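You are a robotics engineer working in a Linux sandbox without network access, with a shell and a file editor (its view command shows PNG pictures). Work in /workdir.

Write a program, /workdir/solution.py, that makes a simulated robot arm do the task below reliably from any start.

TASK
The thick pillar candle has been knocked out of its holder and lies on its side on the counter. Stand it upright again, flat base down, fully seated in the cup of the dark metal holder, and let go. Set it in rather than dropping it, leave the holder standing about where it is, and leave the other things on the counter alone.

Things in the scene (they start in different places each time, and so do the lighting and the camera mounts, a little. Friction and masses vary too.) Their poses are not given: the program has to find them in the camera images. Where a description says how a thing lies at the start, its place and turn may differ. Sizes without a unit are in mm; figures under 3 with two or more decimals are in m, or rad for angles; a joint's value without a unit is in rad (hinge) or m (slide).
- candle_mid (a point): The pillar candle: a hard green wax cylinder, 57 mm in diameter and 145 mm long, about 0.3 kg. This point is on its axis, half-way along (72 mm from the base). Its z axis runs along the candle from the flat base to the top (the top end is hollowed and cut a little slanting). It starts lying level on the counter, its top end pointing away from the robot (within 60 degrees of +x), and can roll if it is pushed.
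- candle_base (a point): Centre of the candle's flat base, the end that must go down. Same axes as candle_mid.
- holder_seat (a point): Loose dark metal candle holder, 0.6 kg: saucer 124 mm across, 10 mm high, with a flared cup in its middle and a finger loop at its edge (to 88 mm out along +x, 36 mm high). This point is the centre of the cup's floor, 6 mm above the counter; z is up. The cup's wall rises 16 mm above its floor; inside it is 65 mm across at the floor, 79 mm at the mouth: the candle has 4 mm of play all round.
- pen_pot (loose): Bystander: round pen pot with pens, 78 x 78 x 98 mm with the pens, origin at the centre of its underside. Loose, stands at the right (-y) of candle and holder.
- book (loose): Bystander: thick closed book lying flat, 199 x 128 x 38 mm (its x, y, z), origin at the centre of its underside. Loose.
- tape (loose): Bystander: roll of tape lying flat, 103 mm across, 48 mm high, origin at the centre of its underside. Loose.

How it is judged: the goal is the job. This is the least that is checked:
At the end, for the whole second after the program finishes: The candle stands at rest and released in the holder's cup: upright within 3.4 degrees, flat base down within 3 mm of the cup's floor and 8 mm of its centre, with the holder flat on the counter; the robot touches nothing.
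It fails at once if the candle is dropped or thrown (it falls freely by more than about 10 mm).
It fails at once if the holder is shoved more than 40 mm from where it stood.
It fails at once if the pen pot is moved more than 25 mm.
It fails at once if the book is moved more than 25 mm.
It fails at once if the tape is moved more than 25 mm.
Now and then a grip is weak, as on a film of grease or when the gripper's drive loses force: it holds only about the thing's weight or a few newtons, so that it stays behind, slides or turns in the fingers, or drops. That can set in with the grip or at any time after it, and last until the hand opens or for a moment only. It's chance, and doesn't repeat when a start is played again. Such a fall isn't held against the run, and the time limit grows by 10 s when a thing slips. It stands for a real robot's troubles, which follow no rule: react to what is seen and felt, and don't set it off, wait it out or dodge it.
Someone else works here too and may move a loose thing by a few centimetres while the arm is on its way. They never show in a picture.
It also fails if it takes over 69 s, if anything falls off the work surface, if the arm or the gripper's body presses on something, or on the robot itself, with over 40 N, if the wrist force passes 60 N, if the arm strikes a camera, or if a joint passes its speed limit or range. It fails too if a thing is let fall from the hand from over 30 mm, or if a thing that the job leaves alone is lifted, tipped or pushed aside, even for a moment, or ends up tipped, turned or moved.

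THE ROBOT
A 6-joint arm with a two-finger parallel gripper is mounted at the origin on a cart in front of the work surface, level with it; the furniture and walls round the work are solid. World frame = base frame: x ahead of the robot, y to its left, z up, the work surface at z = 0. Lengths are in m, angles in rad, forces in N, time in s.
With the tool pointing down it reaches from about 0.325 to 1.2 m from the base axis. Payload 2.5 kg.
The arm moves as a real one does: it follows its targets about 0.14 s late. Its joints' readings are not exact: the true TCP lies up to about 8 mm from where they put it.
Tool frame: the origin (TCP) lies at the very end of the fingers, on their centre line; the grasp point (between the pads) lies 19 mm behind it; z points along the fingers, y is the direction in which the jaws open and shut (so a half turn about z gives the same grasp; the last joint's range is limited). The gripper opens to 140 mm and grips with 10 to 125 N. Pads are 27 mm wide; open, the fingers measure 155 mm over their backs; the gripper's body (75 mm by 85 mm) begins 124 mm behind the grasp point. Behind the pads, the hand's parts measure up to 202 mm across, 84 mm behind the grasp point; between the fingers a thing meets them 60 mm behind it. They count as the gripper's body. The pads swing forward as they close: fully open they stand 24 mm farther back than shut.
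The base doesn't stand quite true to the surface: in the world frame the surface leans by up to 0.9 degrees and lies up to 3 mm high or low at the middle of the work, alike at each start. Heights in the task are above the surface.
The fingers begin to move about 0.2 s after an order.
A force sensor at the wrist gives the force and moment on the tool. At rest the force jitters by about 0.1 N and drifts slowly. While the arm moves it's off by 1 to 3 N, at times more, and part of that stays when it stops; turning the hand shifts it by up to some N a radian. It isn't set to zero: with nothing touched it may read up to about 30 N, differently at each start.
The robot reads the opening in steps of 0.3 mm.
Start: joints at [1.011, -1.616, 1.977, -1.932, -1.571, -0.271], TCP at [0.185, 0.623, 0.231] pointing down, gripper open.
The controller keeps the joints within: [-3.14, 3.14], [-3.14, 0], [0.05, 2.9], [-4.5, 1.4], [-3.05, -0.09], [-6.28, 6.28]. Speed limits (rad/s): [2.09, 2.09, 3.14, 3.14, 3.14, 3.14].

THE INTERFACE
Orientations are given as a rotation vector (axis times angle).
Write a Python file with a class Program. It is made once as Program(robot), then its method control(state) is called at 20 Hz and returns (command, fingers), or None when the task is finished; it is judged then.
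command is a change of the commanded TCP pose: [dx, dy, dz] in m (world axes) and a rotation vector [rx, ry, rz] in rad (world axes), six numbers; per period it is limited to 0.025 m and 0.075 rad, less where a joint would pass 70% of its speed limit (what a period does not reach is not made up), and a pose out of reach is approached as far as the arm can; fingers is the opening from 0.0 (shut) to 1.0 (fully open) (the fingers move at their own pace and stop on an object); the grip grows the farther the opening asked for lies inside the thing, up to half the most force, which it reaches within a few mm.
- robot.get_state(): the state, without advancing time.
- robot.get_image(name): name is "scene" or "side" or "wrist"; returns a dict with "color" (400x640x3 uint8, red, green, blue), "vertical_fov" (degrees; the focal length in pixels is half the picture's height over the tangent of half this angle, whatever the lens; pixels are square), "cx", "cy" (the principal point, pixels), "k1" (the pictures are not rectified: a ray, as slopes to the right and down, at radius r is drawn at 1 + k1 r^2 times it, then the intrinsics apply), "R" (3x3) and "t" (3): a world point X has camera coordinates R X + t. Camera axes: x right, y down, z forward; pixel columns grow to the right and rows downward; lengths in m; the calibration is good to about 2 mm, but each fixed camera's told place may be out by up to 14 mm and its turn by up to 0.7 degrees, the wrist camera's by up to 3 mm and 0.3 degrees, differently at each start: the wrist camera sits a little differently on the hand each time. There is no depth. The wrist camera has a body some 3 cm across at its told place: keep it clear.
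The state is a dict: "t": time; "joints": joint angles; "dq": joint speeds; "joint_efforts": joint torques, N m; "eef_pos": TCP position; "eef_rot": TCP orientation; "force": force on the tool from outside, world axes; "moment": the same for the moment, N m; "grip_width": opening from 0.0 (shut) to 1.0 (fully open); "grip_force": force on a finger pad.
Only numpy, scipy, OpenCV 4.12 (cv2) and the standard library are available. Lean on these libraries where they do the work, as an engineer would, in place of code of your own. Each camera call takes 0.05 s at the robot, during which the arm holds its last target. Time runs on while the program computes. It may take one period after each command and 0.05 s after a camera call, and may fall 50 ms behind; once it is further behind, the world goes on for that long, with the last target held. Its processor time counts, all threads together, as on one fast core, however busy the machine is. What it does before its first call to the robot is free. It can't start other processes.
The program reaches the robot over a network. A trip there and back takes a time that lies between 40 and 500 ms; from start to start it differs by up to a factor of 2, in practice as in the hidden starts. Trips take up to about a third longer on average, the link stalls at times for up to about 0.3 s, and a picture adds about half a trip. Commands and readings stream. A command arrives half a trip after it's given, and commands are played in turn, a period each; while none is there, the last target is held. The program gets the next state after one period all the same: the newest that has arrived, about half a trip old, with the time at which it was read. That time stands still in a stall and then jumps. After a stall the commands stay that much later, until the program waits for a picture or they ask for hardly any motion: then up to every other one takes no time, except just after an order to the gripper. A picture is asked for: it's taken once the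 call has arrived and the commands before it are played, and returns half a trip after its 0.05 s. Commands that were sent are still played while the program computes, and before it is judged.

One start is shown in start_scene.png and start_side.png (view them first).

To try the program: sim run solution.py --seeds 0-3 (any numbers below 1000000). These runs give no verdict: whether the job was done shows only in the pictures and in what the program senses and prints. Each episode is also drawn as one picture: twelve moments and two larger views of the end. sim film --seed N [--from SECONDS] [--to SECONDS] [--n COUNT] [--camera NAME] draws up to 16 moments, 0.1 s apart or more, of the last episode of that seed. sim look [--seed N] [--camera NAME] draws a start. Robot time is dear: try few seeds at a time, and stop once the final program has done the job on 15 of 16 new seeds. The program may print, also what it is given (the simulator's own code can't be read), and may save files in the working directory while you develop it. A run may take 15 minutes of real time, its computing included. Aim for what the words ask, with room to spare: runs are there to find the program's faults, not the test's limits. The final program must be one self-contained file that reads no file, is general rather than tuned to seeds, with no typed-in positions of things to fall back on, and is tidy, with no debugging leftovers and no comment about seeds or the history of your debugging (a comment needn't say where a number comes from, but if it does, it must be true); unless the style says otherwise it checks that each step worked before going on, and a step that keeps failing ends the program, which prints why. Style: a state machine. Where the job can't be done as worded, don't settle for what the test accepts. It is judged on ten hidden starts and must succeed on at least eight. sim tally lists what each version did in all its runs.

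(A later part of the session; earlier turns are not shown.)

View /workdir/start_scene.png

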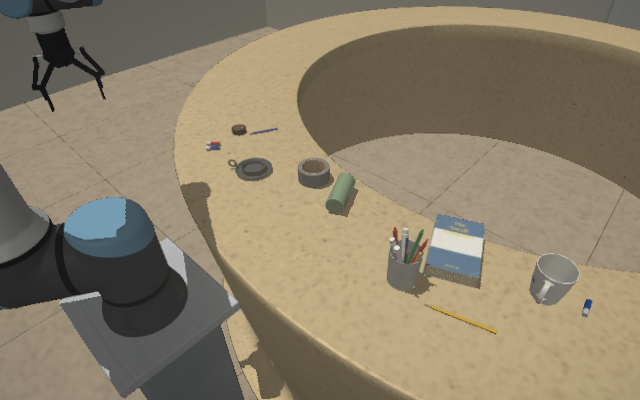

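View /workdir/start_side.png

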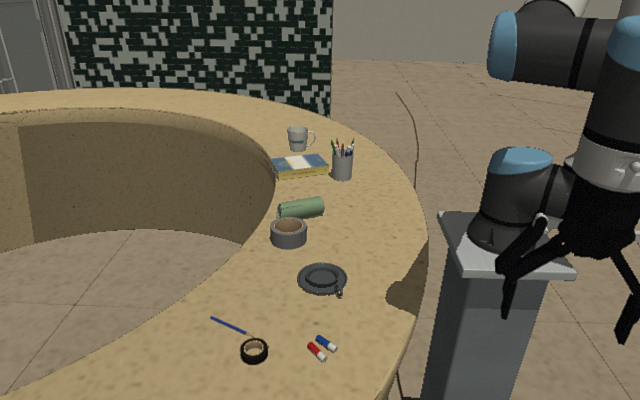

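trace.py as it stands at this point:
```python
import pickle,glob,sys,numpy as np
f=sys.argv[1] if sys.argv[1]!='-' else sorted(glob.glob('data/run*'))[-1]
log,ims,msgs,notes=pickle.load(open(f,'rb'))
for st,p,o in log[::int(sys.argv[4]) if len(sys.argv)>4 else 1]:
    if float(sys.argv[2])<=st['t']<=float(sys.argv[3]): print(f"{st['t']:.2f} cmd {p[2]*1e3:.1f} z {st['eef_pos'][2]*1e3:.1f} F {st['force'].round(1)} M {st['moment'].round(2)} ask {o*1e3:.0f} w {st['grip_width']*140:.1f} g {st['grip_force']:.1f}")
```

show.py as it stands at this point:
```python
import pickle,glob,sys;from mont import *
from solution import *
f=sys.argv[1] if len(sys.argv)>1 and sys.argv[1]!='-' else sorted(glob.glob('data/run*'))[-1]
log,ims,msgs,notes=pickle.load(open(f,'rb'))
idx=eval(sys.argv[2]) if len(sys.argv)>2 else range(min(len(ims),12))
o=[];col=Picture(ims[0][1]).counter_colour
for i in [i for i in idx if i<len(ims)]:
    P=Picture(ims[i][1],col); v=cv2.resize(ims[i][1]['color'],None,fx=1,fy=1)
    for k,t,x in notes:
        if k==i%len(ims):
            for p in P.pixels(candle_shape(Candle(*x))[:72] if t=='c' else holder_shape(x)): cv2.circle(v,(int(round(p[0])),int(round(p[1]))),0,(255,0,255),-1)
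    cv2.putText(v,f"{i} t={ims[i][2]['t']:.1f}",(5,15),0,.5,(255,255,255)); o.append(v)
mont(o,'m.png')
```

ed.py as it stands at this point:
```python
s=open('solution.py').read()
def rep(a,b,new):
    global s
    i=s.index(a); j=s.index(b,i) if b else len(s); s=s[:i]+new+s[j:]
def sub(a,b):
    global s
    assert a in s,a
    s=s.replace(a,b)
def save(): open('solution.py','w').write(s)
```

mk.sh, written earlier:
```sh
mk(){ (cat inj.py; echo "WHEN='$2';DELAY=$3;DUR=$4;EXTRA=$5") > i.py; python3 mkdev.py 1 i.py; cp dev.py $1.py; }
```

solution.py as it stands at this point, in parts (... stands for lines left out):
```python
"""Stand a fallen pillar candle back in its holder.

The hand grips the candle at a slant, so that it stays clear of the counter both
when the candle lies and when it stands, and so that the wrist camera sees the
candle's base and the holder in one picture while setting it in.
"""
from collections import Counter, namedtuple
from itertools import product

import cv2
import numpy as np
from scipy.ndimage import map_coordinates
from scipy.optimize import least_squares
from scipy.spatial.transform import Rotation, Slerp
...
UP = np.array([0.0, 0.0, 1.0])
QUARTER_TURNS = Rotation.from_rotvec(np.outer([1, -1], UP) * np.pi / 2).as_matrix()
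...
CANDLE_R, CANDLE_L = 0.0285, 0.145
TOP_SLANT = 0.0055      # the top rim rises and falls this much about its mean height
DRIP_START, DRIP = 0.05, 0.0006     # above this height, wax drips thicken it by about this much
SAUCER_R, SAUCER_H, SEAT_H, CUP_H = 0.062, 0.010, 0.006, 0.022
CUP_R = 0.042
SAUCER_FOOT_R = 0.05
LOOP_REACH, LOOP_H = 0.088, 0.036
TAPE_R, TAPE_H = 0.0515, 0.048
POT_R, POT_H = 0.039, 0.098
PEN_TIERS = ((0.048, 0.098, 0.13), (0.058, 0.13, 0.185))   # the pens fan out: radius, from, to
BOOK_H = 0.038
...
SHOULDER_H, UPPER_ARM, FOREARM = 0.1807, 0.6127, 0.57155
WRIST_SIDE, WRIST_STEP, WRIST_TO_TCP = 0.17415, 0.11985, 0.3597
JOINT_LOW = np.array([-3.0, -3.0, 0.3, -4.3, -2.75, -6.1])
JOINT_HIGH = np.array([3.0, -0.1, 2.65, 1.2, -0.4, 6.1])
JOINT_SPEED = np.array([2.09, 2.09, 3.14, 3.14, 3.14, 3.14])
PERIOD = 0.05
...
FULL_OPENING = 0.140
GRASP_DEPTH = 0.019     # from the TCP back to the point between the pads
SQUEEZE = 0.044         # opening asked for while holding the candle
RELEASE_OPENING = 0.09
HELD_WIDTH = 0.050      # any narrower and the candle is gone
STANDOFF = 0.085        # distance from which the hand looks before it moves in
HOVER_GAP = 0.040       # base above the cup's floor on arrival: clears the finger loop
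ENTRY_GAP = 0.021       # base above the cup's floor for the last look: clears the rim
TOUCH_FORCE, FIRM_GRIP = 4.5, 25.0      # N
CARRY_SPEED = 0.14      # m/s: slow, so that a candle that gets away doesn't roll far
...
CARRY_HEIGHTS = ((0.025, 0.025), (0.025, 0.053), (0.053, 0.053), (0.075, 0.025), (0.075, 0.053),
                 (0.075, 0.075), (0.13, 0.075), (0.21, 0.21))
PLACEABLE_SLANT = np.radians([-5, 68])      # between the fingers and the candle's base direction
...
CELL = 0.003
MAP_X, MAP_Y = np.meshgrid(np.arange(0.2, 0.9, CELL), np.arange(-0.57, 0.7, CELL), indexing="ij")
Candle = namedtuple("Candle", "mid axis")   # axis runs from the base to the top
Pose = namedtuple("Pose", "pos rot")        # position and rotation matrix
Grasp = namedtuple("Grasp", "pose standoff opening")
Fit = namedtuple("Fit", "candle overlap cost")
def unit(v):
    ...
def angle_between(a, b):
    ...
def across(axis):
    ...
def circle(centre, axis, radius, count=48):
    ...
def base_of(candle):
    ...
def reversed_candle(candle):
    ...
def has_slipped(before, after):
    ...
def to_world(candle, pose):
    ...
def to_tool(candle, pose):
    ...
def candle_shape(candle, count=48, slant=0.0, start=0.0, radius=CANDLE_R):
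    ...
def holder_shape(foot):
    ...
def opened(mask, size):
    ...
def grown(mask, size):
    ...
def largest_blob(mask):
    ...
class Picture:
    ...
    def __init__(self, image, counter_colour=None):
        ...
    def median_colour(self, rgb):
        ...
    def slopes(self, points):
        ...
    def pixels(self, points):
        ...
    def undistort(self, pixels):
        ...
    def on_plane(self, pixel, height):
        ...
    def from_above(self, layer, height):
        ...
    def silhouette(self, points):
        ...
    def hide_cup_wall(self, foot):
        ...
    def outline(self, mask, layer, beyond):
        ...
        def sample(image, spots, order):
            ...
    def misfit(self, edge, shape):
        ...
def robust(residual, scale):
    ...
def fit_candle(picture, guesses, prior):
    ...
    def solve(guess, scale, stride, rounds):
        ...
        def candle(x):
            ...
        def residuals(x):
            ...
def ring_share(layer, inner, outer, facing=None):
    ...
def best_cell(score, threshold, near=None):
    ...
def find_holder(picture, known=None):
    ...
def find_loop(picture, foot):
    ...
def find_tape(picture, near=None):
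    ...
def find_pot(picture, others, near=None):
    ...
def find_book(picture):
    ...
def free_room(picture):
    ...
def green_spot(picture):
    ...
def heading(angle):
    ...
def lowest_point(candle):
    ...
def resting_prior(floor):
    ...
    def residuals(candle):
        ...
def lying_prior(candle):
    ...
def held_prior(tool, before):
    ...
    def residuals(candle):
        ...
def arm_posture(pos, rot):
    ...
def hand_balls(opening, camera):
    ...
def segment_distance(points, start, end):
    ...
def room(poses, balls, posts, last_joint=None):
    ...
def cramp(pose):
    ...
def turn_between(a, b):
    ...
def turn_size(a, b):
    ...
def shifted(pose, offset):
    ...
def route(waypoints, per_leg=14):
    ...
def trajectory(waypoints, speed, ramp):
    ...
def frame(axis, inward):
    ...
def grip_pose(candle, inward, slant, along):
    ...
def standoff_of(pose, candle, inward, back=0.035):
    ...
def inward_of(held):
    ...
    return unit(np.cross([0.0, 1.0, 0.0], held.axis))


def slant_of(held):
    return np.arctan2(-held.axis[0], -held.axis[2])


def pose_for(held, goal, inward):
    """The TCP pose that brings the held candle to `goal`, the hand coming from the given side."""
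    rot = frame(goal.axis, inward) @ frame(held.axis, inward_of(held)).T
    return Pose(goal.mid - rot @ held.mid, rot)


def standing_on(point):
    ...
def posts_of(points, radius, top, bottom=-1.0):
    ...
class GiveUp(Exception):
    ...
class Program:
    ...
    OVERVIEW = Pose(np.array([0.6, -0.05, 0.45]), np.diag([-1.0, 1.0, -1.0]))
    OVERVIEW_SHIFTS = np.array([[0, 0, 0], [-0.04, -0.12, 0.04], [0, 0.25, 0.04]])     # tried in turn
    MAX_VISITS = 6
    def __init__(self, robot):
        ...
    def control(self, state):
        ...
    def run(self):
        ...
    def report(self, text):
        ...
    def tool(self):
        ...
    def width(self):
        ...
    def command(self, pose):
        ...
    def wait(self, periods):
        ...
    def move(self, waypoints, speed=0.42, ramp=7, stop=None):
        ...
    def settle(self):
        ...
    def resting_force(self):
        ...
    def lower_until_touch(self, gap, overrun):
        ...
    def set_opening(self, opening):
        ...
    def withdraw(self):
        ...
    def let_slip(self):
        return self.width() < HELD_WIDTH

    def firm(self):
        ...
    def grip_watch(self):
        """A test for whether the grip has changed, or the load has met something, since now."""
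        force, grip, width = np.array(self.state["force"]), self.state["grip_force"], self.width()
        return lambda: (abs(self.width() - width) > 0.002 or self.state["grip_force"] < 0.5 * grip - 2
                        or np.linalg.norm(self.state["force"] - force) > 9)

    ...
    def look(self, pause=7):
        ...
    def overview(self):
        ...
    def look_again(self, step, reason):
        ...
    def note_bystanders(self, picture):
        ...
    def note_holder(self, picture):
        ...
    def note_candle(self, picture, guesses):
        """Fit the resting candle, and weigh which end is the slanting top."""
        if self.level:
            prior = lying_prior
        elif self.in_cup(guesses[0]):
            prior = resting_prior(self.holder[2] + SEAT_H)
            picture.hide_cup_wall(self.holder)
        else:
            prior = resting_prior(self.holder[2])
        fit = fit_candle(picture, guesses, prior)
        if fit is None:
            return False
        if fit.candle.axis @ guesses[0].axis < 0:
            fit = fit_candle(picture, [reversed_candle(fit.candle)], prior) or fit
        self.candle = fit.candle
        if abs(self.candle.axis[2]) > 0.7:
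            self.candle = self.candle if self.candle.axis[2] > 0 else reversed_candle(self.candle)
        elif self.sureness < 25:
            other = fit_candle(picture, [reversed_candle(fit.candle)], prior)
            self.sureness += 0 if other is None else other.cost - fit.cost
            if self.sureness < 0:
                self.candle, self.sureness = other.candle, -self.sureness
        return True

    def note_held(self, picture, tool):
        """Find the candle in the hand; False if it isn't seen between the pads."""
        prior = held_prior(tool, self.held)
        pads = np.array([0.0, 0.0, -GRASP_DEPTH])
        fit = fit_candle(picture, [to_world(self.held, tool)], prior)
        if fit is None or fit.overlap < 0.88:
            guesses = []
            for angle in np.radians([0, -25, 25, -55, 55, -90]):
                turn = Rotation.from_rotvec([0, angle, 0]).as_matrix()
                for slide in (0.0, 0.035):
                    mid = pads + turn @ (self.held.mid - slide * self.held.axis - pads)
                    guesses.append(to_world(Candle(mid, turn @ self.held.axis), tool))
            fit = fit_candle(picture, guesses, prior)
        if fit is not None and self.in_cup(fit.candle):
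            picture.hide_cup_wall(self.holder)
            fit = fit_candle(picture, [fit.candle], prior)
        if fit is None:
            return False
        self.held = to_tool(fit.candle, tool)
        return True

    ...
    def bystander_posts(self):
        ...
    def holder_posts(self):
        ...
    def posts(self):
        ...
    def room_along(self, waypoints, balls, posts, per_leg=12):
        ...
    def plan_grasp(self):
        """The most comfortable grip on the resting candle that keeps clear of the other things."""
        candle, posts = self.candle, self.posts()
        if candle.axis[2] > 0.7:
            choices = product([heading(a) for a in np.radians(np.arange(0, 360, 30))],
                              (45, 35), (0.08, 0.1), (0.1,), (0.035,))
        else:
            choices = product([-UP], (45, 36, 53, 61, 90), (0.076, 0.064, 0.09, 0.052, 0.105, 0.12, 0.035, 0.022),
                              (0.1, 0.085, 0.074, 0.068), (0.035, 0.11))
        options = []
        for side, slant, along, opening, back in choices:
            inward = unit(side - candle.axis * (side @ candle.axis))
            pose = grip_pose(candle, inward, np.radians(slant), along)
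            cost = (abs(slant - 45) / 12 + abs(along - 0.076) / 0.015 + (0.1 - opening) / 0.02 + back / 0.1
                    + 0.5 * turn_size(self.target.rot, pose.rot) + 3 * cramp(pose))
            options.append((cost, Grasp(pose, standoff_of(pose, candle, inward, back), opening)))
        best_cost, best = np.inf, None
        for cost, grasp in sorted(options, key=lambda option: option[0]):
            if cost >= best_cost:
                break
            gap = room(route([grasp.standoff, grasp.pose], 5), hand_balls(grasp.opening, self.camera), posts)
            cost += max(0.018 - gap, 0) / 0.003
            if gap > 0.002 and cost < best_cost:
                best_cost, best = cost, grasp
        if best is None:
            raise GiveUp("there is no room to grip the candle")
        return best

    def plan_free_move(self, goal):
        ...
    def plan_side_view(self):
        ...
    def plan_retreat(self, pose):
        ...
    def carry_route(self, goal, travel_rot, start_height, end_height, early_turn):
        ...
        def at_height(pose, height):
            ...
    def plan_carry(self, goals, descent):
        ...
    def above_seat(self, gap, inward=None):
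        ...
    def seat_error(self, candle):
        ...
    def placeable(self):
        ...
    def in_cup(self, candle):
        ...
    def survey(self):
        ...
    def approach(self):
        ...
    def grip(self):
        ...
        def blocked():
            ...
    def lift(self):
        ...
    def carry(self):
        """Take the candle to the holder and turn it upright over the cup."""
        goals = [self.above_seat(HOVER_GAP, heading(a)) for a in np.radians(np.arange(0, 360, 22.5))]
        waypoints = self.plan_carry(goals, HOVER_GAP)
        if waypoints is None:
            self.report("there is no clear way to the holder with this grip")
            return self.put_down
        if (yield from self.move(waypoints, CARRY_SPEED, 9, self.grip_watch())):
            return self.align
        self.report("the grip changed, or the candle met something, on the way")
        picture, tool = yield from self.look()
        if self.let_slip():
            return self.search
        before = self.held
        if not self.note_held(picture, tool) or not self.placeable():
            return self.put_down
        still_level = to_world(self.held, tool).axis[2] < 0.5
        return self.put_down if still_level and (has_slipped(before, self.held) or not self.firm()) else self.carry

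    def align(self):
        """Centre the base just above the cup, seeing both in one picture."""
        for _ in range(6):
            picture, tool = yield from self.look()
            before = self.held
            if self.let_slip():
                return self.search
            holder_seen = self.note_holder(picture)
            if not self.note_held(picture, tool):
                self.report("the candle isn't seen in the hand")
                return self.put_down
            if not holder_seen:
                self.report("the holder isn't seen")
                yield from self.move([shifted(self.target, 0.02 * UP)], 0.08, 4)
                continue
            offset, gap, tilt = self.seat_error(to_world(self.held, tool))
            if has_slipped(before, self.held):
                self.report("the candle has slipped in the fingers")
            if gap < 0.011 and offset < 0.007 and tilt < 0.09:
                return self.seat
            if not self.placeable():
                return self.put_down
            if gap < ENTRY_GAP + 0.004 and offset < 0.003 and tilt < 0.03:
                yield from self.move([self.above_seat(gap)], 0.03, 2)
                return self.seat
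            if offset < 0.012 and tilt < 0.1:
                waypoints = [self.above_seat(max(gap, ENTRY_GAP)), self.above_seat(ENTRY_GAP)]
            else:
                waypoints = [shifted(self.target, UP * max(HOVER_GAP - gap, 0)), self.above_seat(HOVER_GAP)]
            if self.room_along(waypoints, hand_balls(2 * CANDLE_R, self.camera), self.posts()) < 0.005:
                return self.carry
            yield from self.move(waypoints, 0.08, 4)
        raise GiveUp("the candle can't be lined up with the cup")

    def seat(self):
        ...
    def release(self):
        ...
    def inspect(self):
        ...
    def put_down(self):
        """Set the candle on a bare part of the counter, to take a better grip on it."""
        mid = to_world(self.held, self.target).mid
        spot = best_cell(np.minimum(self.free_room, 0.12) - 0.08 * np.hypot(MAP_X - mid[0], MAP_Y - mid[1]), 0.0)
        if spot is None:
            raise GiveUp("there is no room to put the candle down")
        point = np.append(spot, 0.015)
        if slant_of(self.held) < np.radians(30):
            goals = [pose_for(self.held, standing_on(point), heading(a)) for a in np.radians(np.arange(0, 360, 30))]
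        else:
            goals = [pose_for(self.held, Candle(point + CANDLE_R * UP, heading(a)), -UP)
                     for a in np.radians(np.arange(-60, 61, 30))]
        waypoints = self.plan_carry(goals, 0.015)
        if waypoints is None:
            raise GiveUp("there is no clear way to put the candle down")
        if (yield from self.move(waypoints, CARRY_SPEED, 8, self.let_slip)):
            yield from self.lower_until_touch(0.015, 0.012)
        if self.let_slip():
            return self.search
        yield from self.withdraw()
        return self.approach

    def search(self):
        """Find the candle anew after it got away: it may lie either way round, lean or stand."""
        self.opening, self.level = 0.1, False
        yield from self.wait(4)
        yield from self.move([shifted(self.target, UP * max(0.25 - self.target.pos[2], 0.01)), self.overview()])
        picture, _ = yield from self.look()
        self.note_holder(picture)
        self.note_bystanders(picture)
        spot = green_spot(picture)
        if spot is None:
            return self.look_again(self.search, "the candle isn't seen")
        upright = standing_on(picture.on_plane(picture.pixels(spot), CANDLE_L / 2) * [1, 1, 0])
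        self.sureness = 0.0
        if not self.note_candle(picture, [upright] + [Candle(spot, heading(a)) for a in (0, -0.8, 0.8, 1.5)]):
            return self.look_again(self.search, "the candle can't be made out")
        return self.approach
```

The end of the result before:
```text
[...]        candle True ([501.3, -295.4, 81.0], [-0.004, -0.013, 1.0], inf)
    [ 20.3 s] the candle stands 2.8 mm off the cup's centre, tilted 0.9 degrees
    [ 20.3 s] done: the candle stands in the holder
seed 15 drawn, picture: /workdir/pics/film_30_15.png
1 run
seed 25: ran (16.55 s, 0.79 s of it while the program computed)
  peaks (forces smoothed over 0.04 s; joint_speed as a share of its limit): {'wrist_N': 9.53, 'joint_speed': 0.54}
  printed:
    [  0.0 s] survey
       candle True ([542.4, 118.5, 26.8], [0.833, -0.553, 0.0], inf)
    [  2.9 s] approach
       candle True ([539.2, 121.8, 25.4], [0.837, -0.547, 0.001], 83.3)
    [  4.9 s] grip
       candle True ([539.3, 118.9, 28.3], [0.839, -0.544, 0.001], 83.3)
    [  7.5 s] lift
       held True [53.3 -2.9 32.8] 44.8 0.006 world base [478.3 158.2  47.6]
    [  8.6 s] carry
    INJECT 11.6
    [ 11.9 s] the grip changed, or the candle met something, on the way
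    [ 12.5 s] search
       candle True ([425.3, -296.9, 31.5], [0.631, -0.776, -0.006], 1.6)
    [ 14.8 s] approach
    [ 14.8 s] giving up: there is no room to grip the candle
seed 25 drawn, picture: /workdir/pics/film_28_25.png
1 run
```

```bash
cd /workdir; sim film --seed 101 --from 9.0 --to 11.3 --n 12 --camera side; sim film --seed 101 --from 9.0 --to 11.3 --n 12 --camera wrist; ls -t data | head -4; grep data o4
```

View /workdir/pics/film_28_25.png

```text
picture: /workdir/pics/part_2_101.png
picture: /workdir/pics/part_3_101.png
run_1799220081744358.pkl
run_1799220081506931.pkl
run_1799220082145130.pkl
run_1799220081328374.pkl
    data/run_1799220082145130.pkl
```

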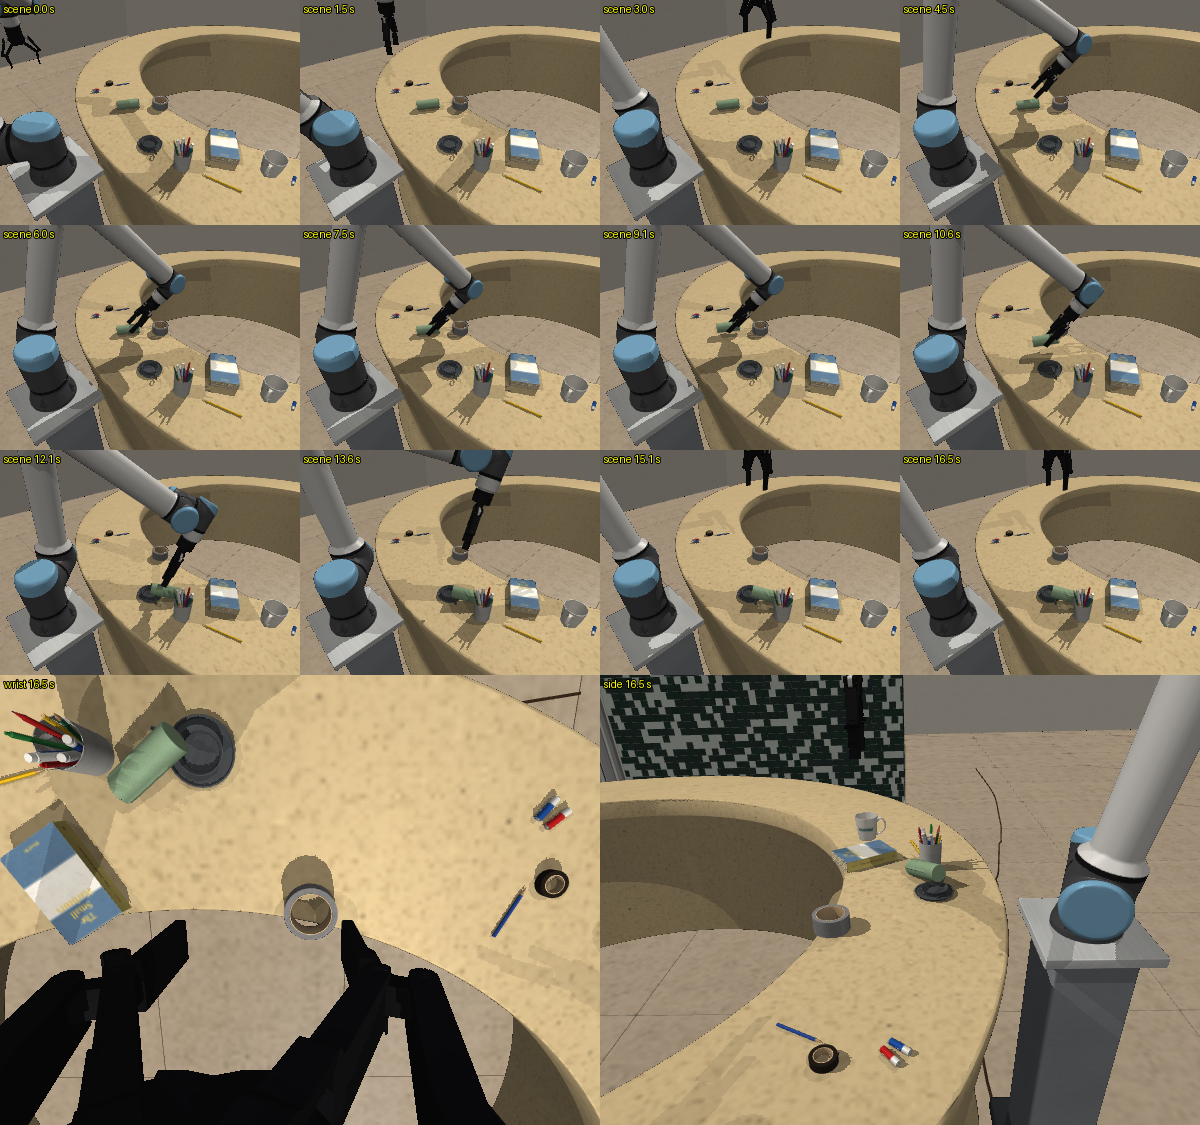

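View /workdir/pics/part_3_101.png

```bash
cd /workdir; f=$(grep -o "data/.*pkl" o1); python3 trace.py $f 9 11.4 2;  python3 show.py $f "[2,3,4]"
```

View /workdir/m.png

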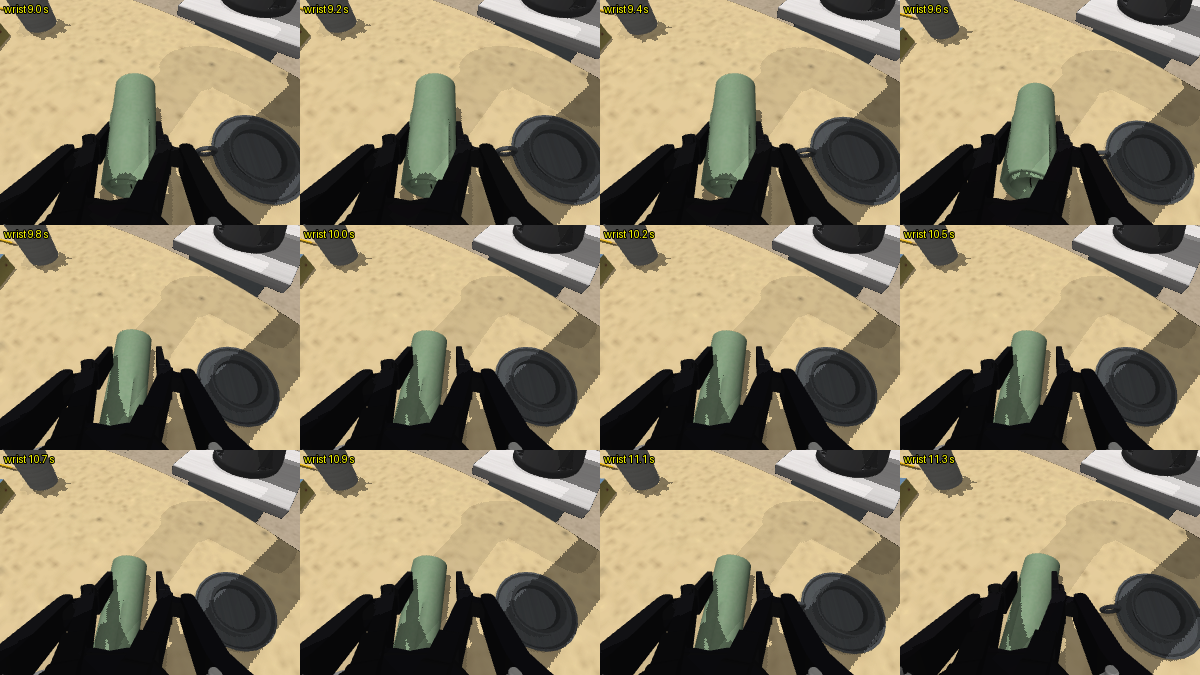

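```text
9.05 cmd 37.7 z 32.9 F [  6.7 -12.5  -5.9] M [ 1.93 -1.77  0.26] ask 44 w 55.6 g 62.5
9.15 cmd 44.6 z 32.9 F [  6.7 -12.3  -5.8] M [ 1.94 -1.77  0.26] ask 44 w 55.6 g 62.5
9.25 cmd 52.4 z 33.4 F [  6.7 -12.5  -6.4] M [ 1.96 -1.81  0.26] ask 44 w 55.6 g 62.5
9.34 cmd 60.3 z 35.5 F [  7.  -11.9  -7.5] M [ 1.97 -1.83  0.25] ask 44 w 55.6 g 62.5
9.45 cmd 66.0 z 40.9 F [  6.3 -12.5  -6.5] M [ 1.93 -1.81  0.27] ask 44 w 55.6 g 62.5
9.55 cmd 66.0 z 48.0 F [  6.8 -12.8  -5. ] M [ 1.78 -1.62  0.32] ask 44 w 57.4 g 3.5
9.64 cmd 66.0 z 55.1 F [  6.6 -13.3  -2.4] M [ 1.43 -1.12  0.32] ask 44 w 57.4 g 0.0
9.75 cmd 66.0 z 62.4 F [  7.  -11.2  -1.7] M [ 1.51 -1.03  0.19] ask 44 w 57.7 g 0.0
```

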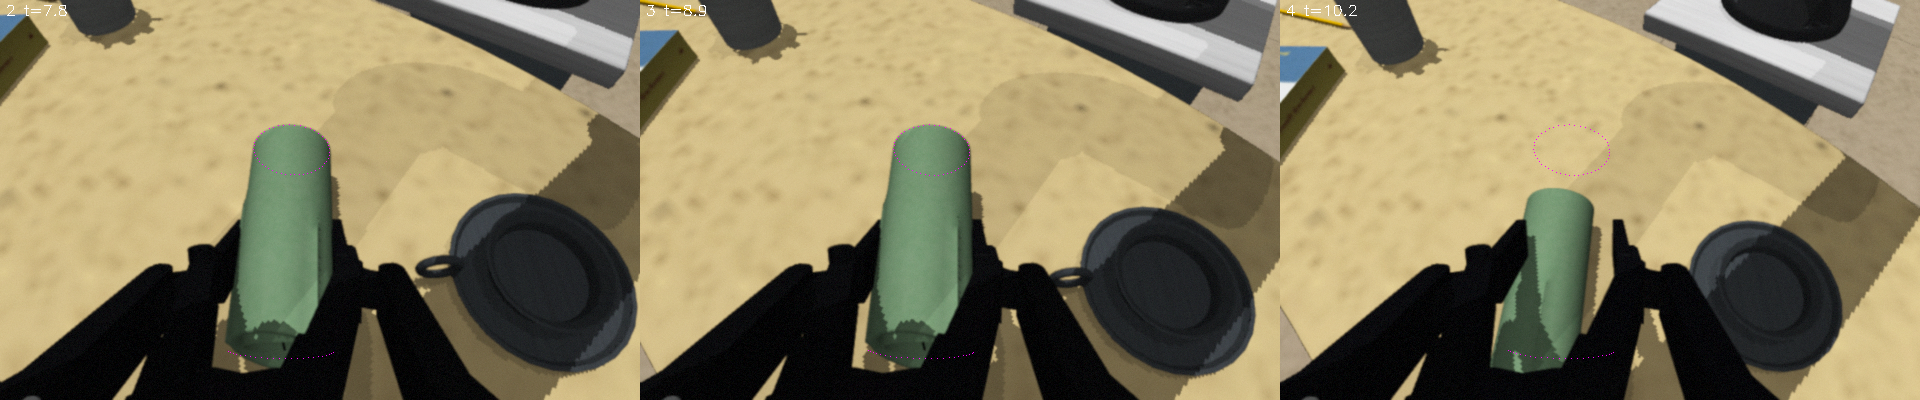

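```bash
cd /workdir; export OMP_NUM_THREADS=1; python3 - <<'E'
from ed import *
sub("        return self.width() < HELD_WIDTH\n",'        return self.width() < HELD_WIDTH or self.state["grip_force"] < 0.3\n')
sub('''(abs(self.width() - width) > 0.002 or self.state["grip_force"] < 0.5 * grip - 2
''','''(self.let_slip() or abs(self.width() - width) > 0.002
                        or self.state["grip_force"] < 0.5 * grip - 2
''')
sub('''        if fit is None:
            return False
        self.held = to''','''        if fit is None or not between_pads(to_tool(fit.candle, tool)):
            return False
        self.held = to''')
sub('''def pose_for(''','''def between_pads(held):
    """Whether the candle's axis passes through the pads."""
    spine = held.mid + np.linspace(-0.5, 0.5, 30)[:, None] * CANDLE_L * held.axis
    return np.any(np.all(np.abs(spine - [0, 0, -0.033]) < [0.022, 0.012, 0.038], axis=1))


def pose_for(''')
rep("        self.report(\"the grip changed","    def align",'''        return self.check_grip

    def check_grip(self):
        """Something changed on the way: see how the candle sits, and go on or take a new grip."""
        before = self.held
        picture, tool = yield from self.look()
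        seen = not self.let_slip() and self.note_held(picture, tool)
        if not seen:
            return self.put_down if self.firm() else self.search
        unsure = has_slipped(before, self.held) or not self.firm()
        still_level = to_world(self.held, tool).axis[2] < 0.5
        return self.carry if self.placeable() and not (unsure and still_level) else self.put_down

''')
sub('''                self.report("the candle isn't seen in the hand")
                return self.put_down''','''                self.report("the candle isn't seen in the hand")
                return self.check_grip''')
sub('''        if (yield from self.move(waypoints, CARRY_SPEED, 8, self.let_slip)):
            yield from self.lower_until_touch(0.015, 0.012)
        if self.let_slip():
            return self.search
''','''        if not (yield from self.move(waypoints, CARRY_SPEED, 8, self.grip_watch())):
            return self.check_grip
        early = yield from self.lower_until_touch(0.018, 0.012)
        if early is None and (self.firm() or self.let_slip()):
            return self.check_grip
''')
sub("np.append(spot, 0.015)","np.append(spot, 0.018)"); sub("plan_carry(goals, 0.015)","plan_carry(goals, 0.018)")
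sub('''        self.opening, self.level = 0.1, False
        yield from self.wait(4)
''','''        if self.opening == SQUEEZE:
            yield from self.wait(3)
            if self.firm():
                return self.check_grip
        self.opening, self.level = 0.1, False
        yield from self.wait(5)
''')
sub('''            choices = product([-UP], (45, 36, 53, 61, 90), (0.076, 0.064, 0.09, 0.052, 0.105, 0.12, 0.035, 0.022),
                              (0.1, 0.085, 0.074, 0.068), (0.035, 0.11))
''','''            places, openings = (0.076, 0.064, 0.09, 0.052, 0.105, 0.12, 0.035, 0.022), (0.1, 0.085, 0.074, 0.068)
            aside = 0.2 * np.cross(UP, candle.axis)
            choices = chain(product([-UP], (45, 36, 53, 61, 90), places, openings, (0.035, 0.11)),
                            product([aside - UP, -aside - UP], (90,), places, openings[2:], (0.035,)))
''')
sub("import product","import chain, product")
save()
E
. ./mk.sh; mk2(){ (cat inj2.py; echo "WHEN='$2';DELAY=$3;G=$4") > i.py; python3 mkdev.py 1 i.py; cp dev.py $1.py; }
mk2 fb carry 0.2 4; mk2 fc carry 0.5 9; mk2 fd seat 0.2 3; mk fe carry 3.2 4 0.005
sim run fb.py --seeds 101 > o1 & sim run fc.py --seeds 102 > o2 & sim run fd.py --seeds 103 > o3 & sim run fe.py --seeds 9 > o4; wait; cat o1 o2 o3 o4 | grep -v -E "^ +(data)" | awk '/^seed/{p=0;print;next} /peaks/{print} /INJECT/{p=1} p'
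```

```text
seed 101: ran (38.53 s, 1.65 s of it while the program computed)
  peaks (forces smoothed over 0.04 s; joint_speed as a share of its limit): {'wrist_N': 22.55, 'joint_speed': 0.54}
    INJECT 9.25
    [  9.6 s] check_grip
    [ 10.3 s] search
       holder [449.5 138.   -2.9]
       candle True ([552.4, 5.0, 23.6], [0.855, 0.518, 0.0], 7.6)
    [ 12.9 s] approach
       holder [451.5 140.3   3.7]
       candle True ([550.7, 7.2, 26.0], [0.854, 0.52, 0.003], 50.1)
    [ 15.1 s] grip
       candle True ([550.4, 6.7, 28.0], [0.845, 0.534, 0.007], 50.1)
    [ 17.9 s] lift
       held True [53.9 -1.6 36.2] 44.6 0.018 world base [488.5 -32.4  46. ]
    [ 19.0 s] carry
    [ 22.5 s] align
       holder [449.4 140.4   4.4]
       held True [54.5 -1.4 36.6] 44.9 0.014 world base [451.2 140.1  48.8]
       holder [449.5 140.1   4.6]
       held True [54.5 -1.4 36. ] 45.2 0.013 world base [449.3 139.9  31.6]
    [ 24.5 s] seat
    [ 29.3 s] support felt -1.1 mm above the height expected
    [ 29.3 s] release
    [ 30.8 s] inspect
       holder [448.3 140.5   4.3]
       candle True ([447.2, 145.6, 82.9], [0.007, 0.002, 1.0], inf)
       holder [446.5 138.5   3.6]
       candle True ([448.4, 136.6, 81.5], [-0.0, 0.005, 1.0], inf)
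    [ 37.0 s] the candle stands 2.5 mm off the cup's centre, tilted 0.4 degrees
    [ 37.0 s] done: the candle stands in the holder
seed 101 drawn, picture: /workdir/pics/film_32_101.png
seed 102: ran (36.13 s, 1.93 s of it while the program computed)
  peaks (forces smoothed over 0.04 s; joint_speed as a share of its limit): {'wrist_N': 11.23, 'joint_speed': 0.54}; upsets: ['candle was moved 26 mm at 4.2 s']
    INJECT 10.3917
    [ 10.7 s] check_grip
    [ 11.3 s] search
       holder [ 538.9 -200.4   -6.7]
       candle True ([511.6, 1.2, 20.9], [0.592, -0.806, 0.0], 5.7)
    [ 14.0 s] approach
       candle True ([499.2, -2.3, 24.4], [0.599, -0.801, -0.009], 51.4)
       candle True ([501.8, 1.1, 23.4], [0.599, -0.801, -0.003], 51.4)
    [ 17.4 s] grip
       candle True ([501.8, 0.4, 26.2], [0.589, -0.808, -0.005], 51.4)
    [ 20.0 s] lift
       held True [54.3  0.4 33.9] 44.9 -0.011 world base [458.9  59.3  45.9]
    [ 21.0 s] carry
    [ 25.0 s] align
       holder [ 5.404e+02 -1.996e+02  1.000e-01]
       held True [54.8  0.6 33.1] 45.1 -0.014 world base [ 538.9 -199.4   39.2]
       holder [ 5.404e+02 -1.992e+02  5.000e-01]
       held True [54.8  0.7 32.4] 45.3 -0.015 world base [ 540.3 -198.9   27.3]
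    [ 26.9 s] seat
    [ 30.5 s] support felt -0.1 mm above the height expected
    [ 30.5 s] release
    [ 32.0 s] inspect
       holder [ 5.412e+02 -1.995e+02  5.000e-01]
       candle True ([540.6, -203.2, 79.4], [-0.002, -0.004, 1.0], inf)
       holder [ 536.1 -197.7   -2.6]
       candle True ([533.1, -197.0, 74.3], [-0.002, -0.014, 1.0], inf)
    [ 34.6 s] the candle stands 2.3 mm off the cup's centre, tilted 0.8 degrees
    [ 34.6 s] done: the candle stands in the holder
seed 102 drawn, picture: /workdir/pics/film_31_102.png
seed 103: ran (31.52 s, 1.26 s of it while the program computed)
  peaks (forces smoothed over 0.04 s; joint_speed as a share of its limit): {'wrist_N': 19.35, 'joint_speed': 0.55}; upsets: ['candle was moved 18 mm at 4.3 s']
    INJECT 17.5583
    [ 18.7 s] support felt 16.6 mm above the height expected
    LOST 18.9667
    [ 19.3 s] align
       holder [490.1  78.    3.7]
       held True [98.   0.7 50.7] 52.7 0.002 world base [489.5  75.7  17.6]
    [ 20.1 s] the candle has slipped in the fingers
    [ 20.1 s] seat
    [ 22.6 s] support felt -1.2 mm above the height expected
    [ 22.6 s] release
    [ 24.1 s] inspect
       holder [489.3  79.    2.8]
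       candle True ([490.7, 77.0, 80.4], [0.016, -0.0, 1.0], inf)
       holder [487.2  75.9   2.1]
       candle True ([483.1, 75.3, 78.5], [0.003, 0.015, 1.0], inf)
    [ 30.1 s] the candle stands 3.2 mm off the cup's centre, tilted 1.1 degrees
    [ 30.1 s] done: the candle stands in the holder
seed 103 drawn, picture: /workdir/pics/film_33_103.png
seed 9: ran (31.74 s, 1.39 s of it while the program computed)
  peaks (forces smoothed over 0.04 s; joint_speed as a share of its limit): {'wrist_N': 19.88, 'joint_speed': 0.55}; upsets: ['candle was moved 22 mm at 4.3 s']
    INJECT 13.3667
    [ 13.8 s] check_grip
       held True [80.6 -1.2 63.2] 45.8 0.01 world base [505.  130.3  13.3]
    [ 14.4 s] carry
    [ 14.9 s] check_grip
       held True [81.  -1.5 62.7] 48.0 0.011 world base [504.2 130.2  27.7]
    [ 15.6 s] carry
    [ 16.4 s] align
       holder [505.4 131.5   2.8]
       held True [81.4 -1.6 64.9] 48.3 0.014 world base [504.  135.4  45.9]
       holder [505.4 131.7   2.7]
       held True [81.5 -1.6 64.5] 48.6 0.015 world base [505.1 131.2  29.8]
    [ 18.5 s] seat
    [ 22.6 s] support felt -0.1 mm above the height expected
    [ 22.6 s] release
    [ 24.2 s] inspect
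       holder [504.5 132.6   1.6]
       candle True ([506.3, 131.1, 79.5], [0.015, 0.002, 1.0], inf)
       holder [503.9 131.2   0.9]
       candle True ([501.9, 129.4, 78.0], [0.001, 0.009, 1.0], inf)
    [ 30.2 s] the candle stands 3.5 mm off the cup's centre, tilted 0.9 degrees
    [ 30.2 s] done: the candle stands in the holder
seed 9 drawn, picture: /workdir/pics/film_34_9.png
```

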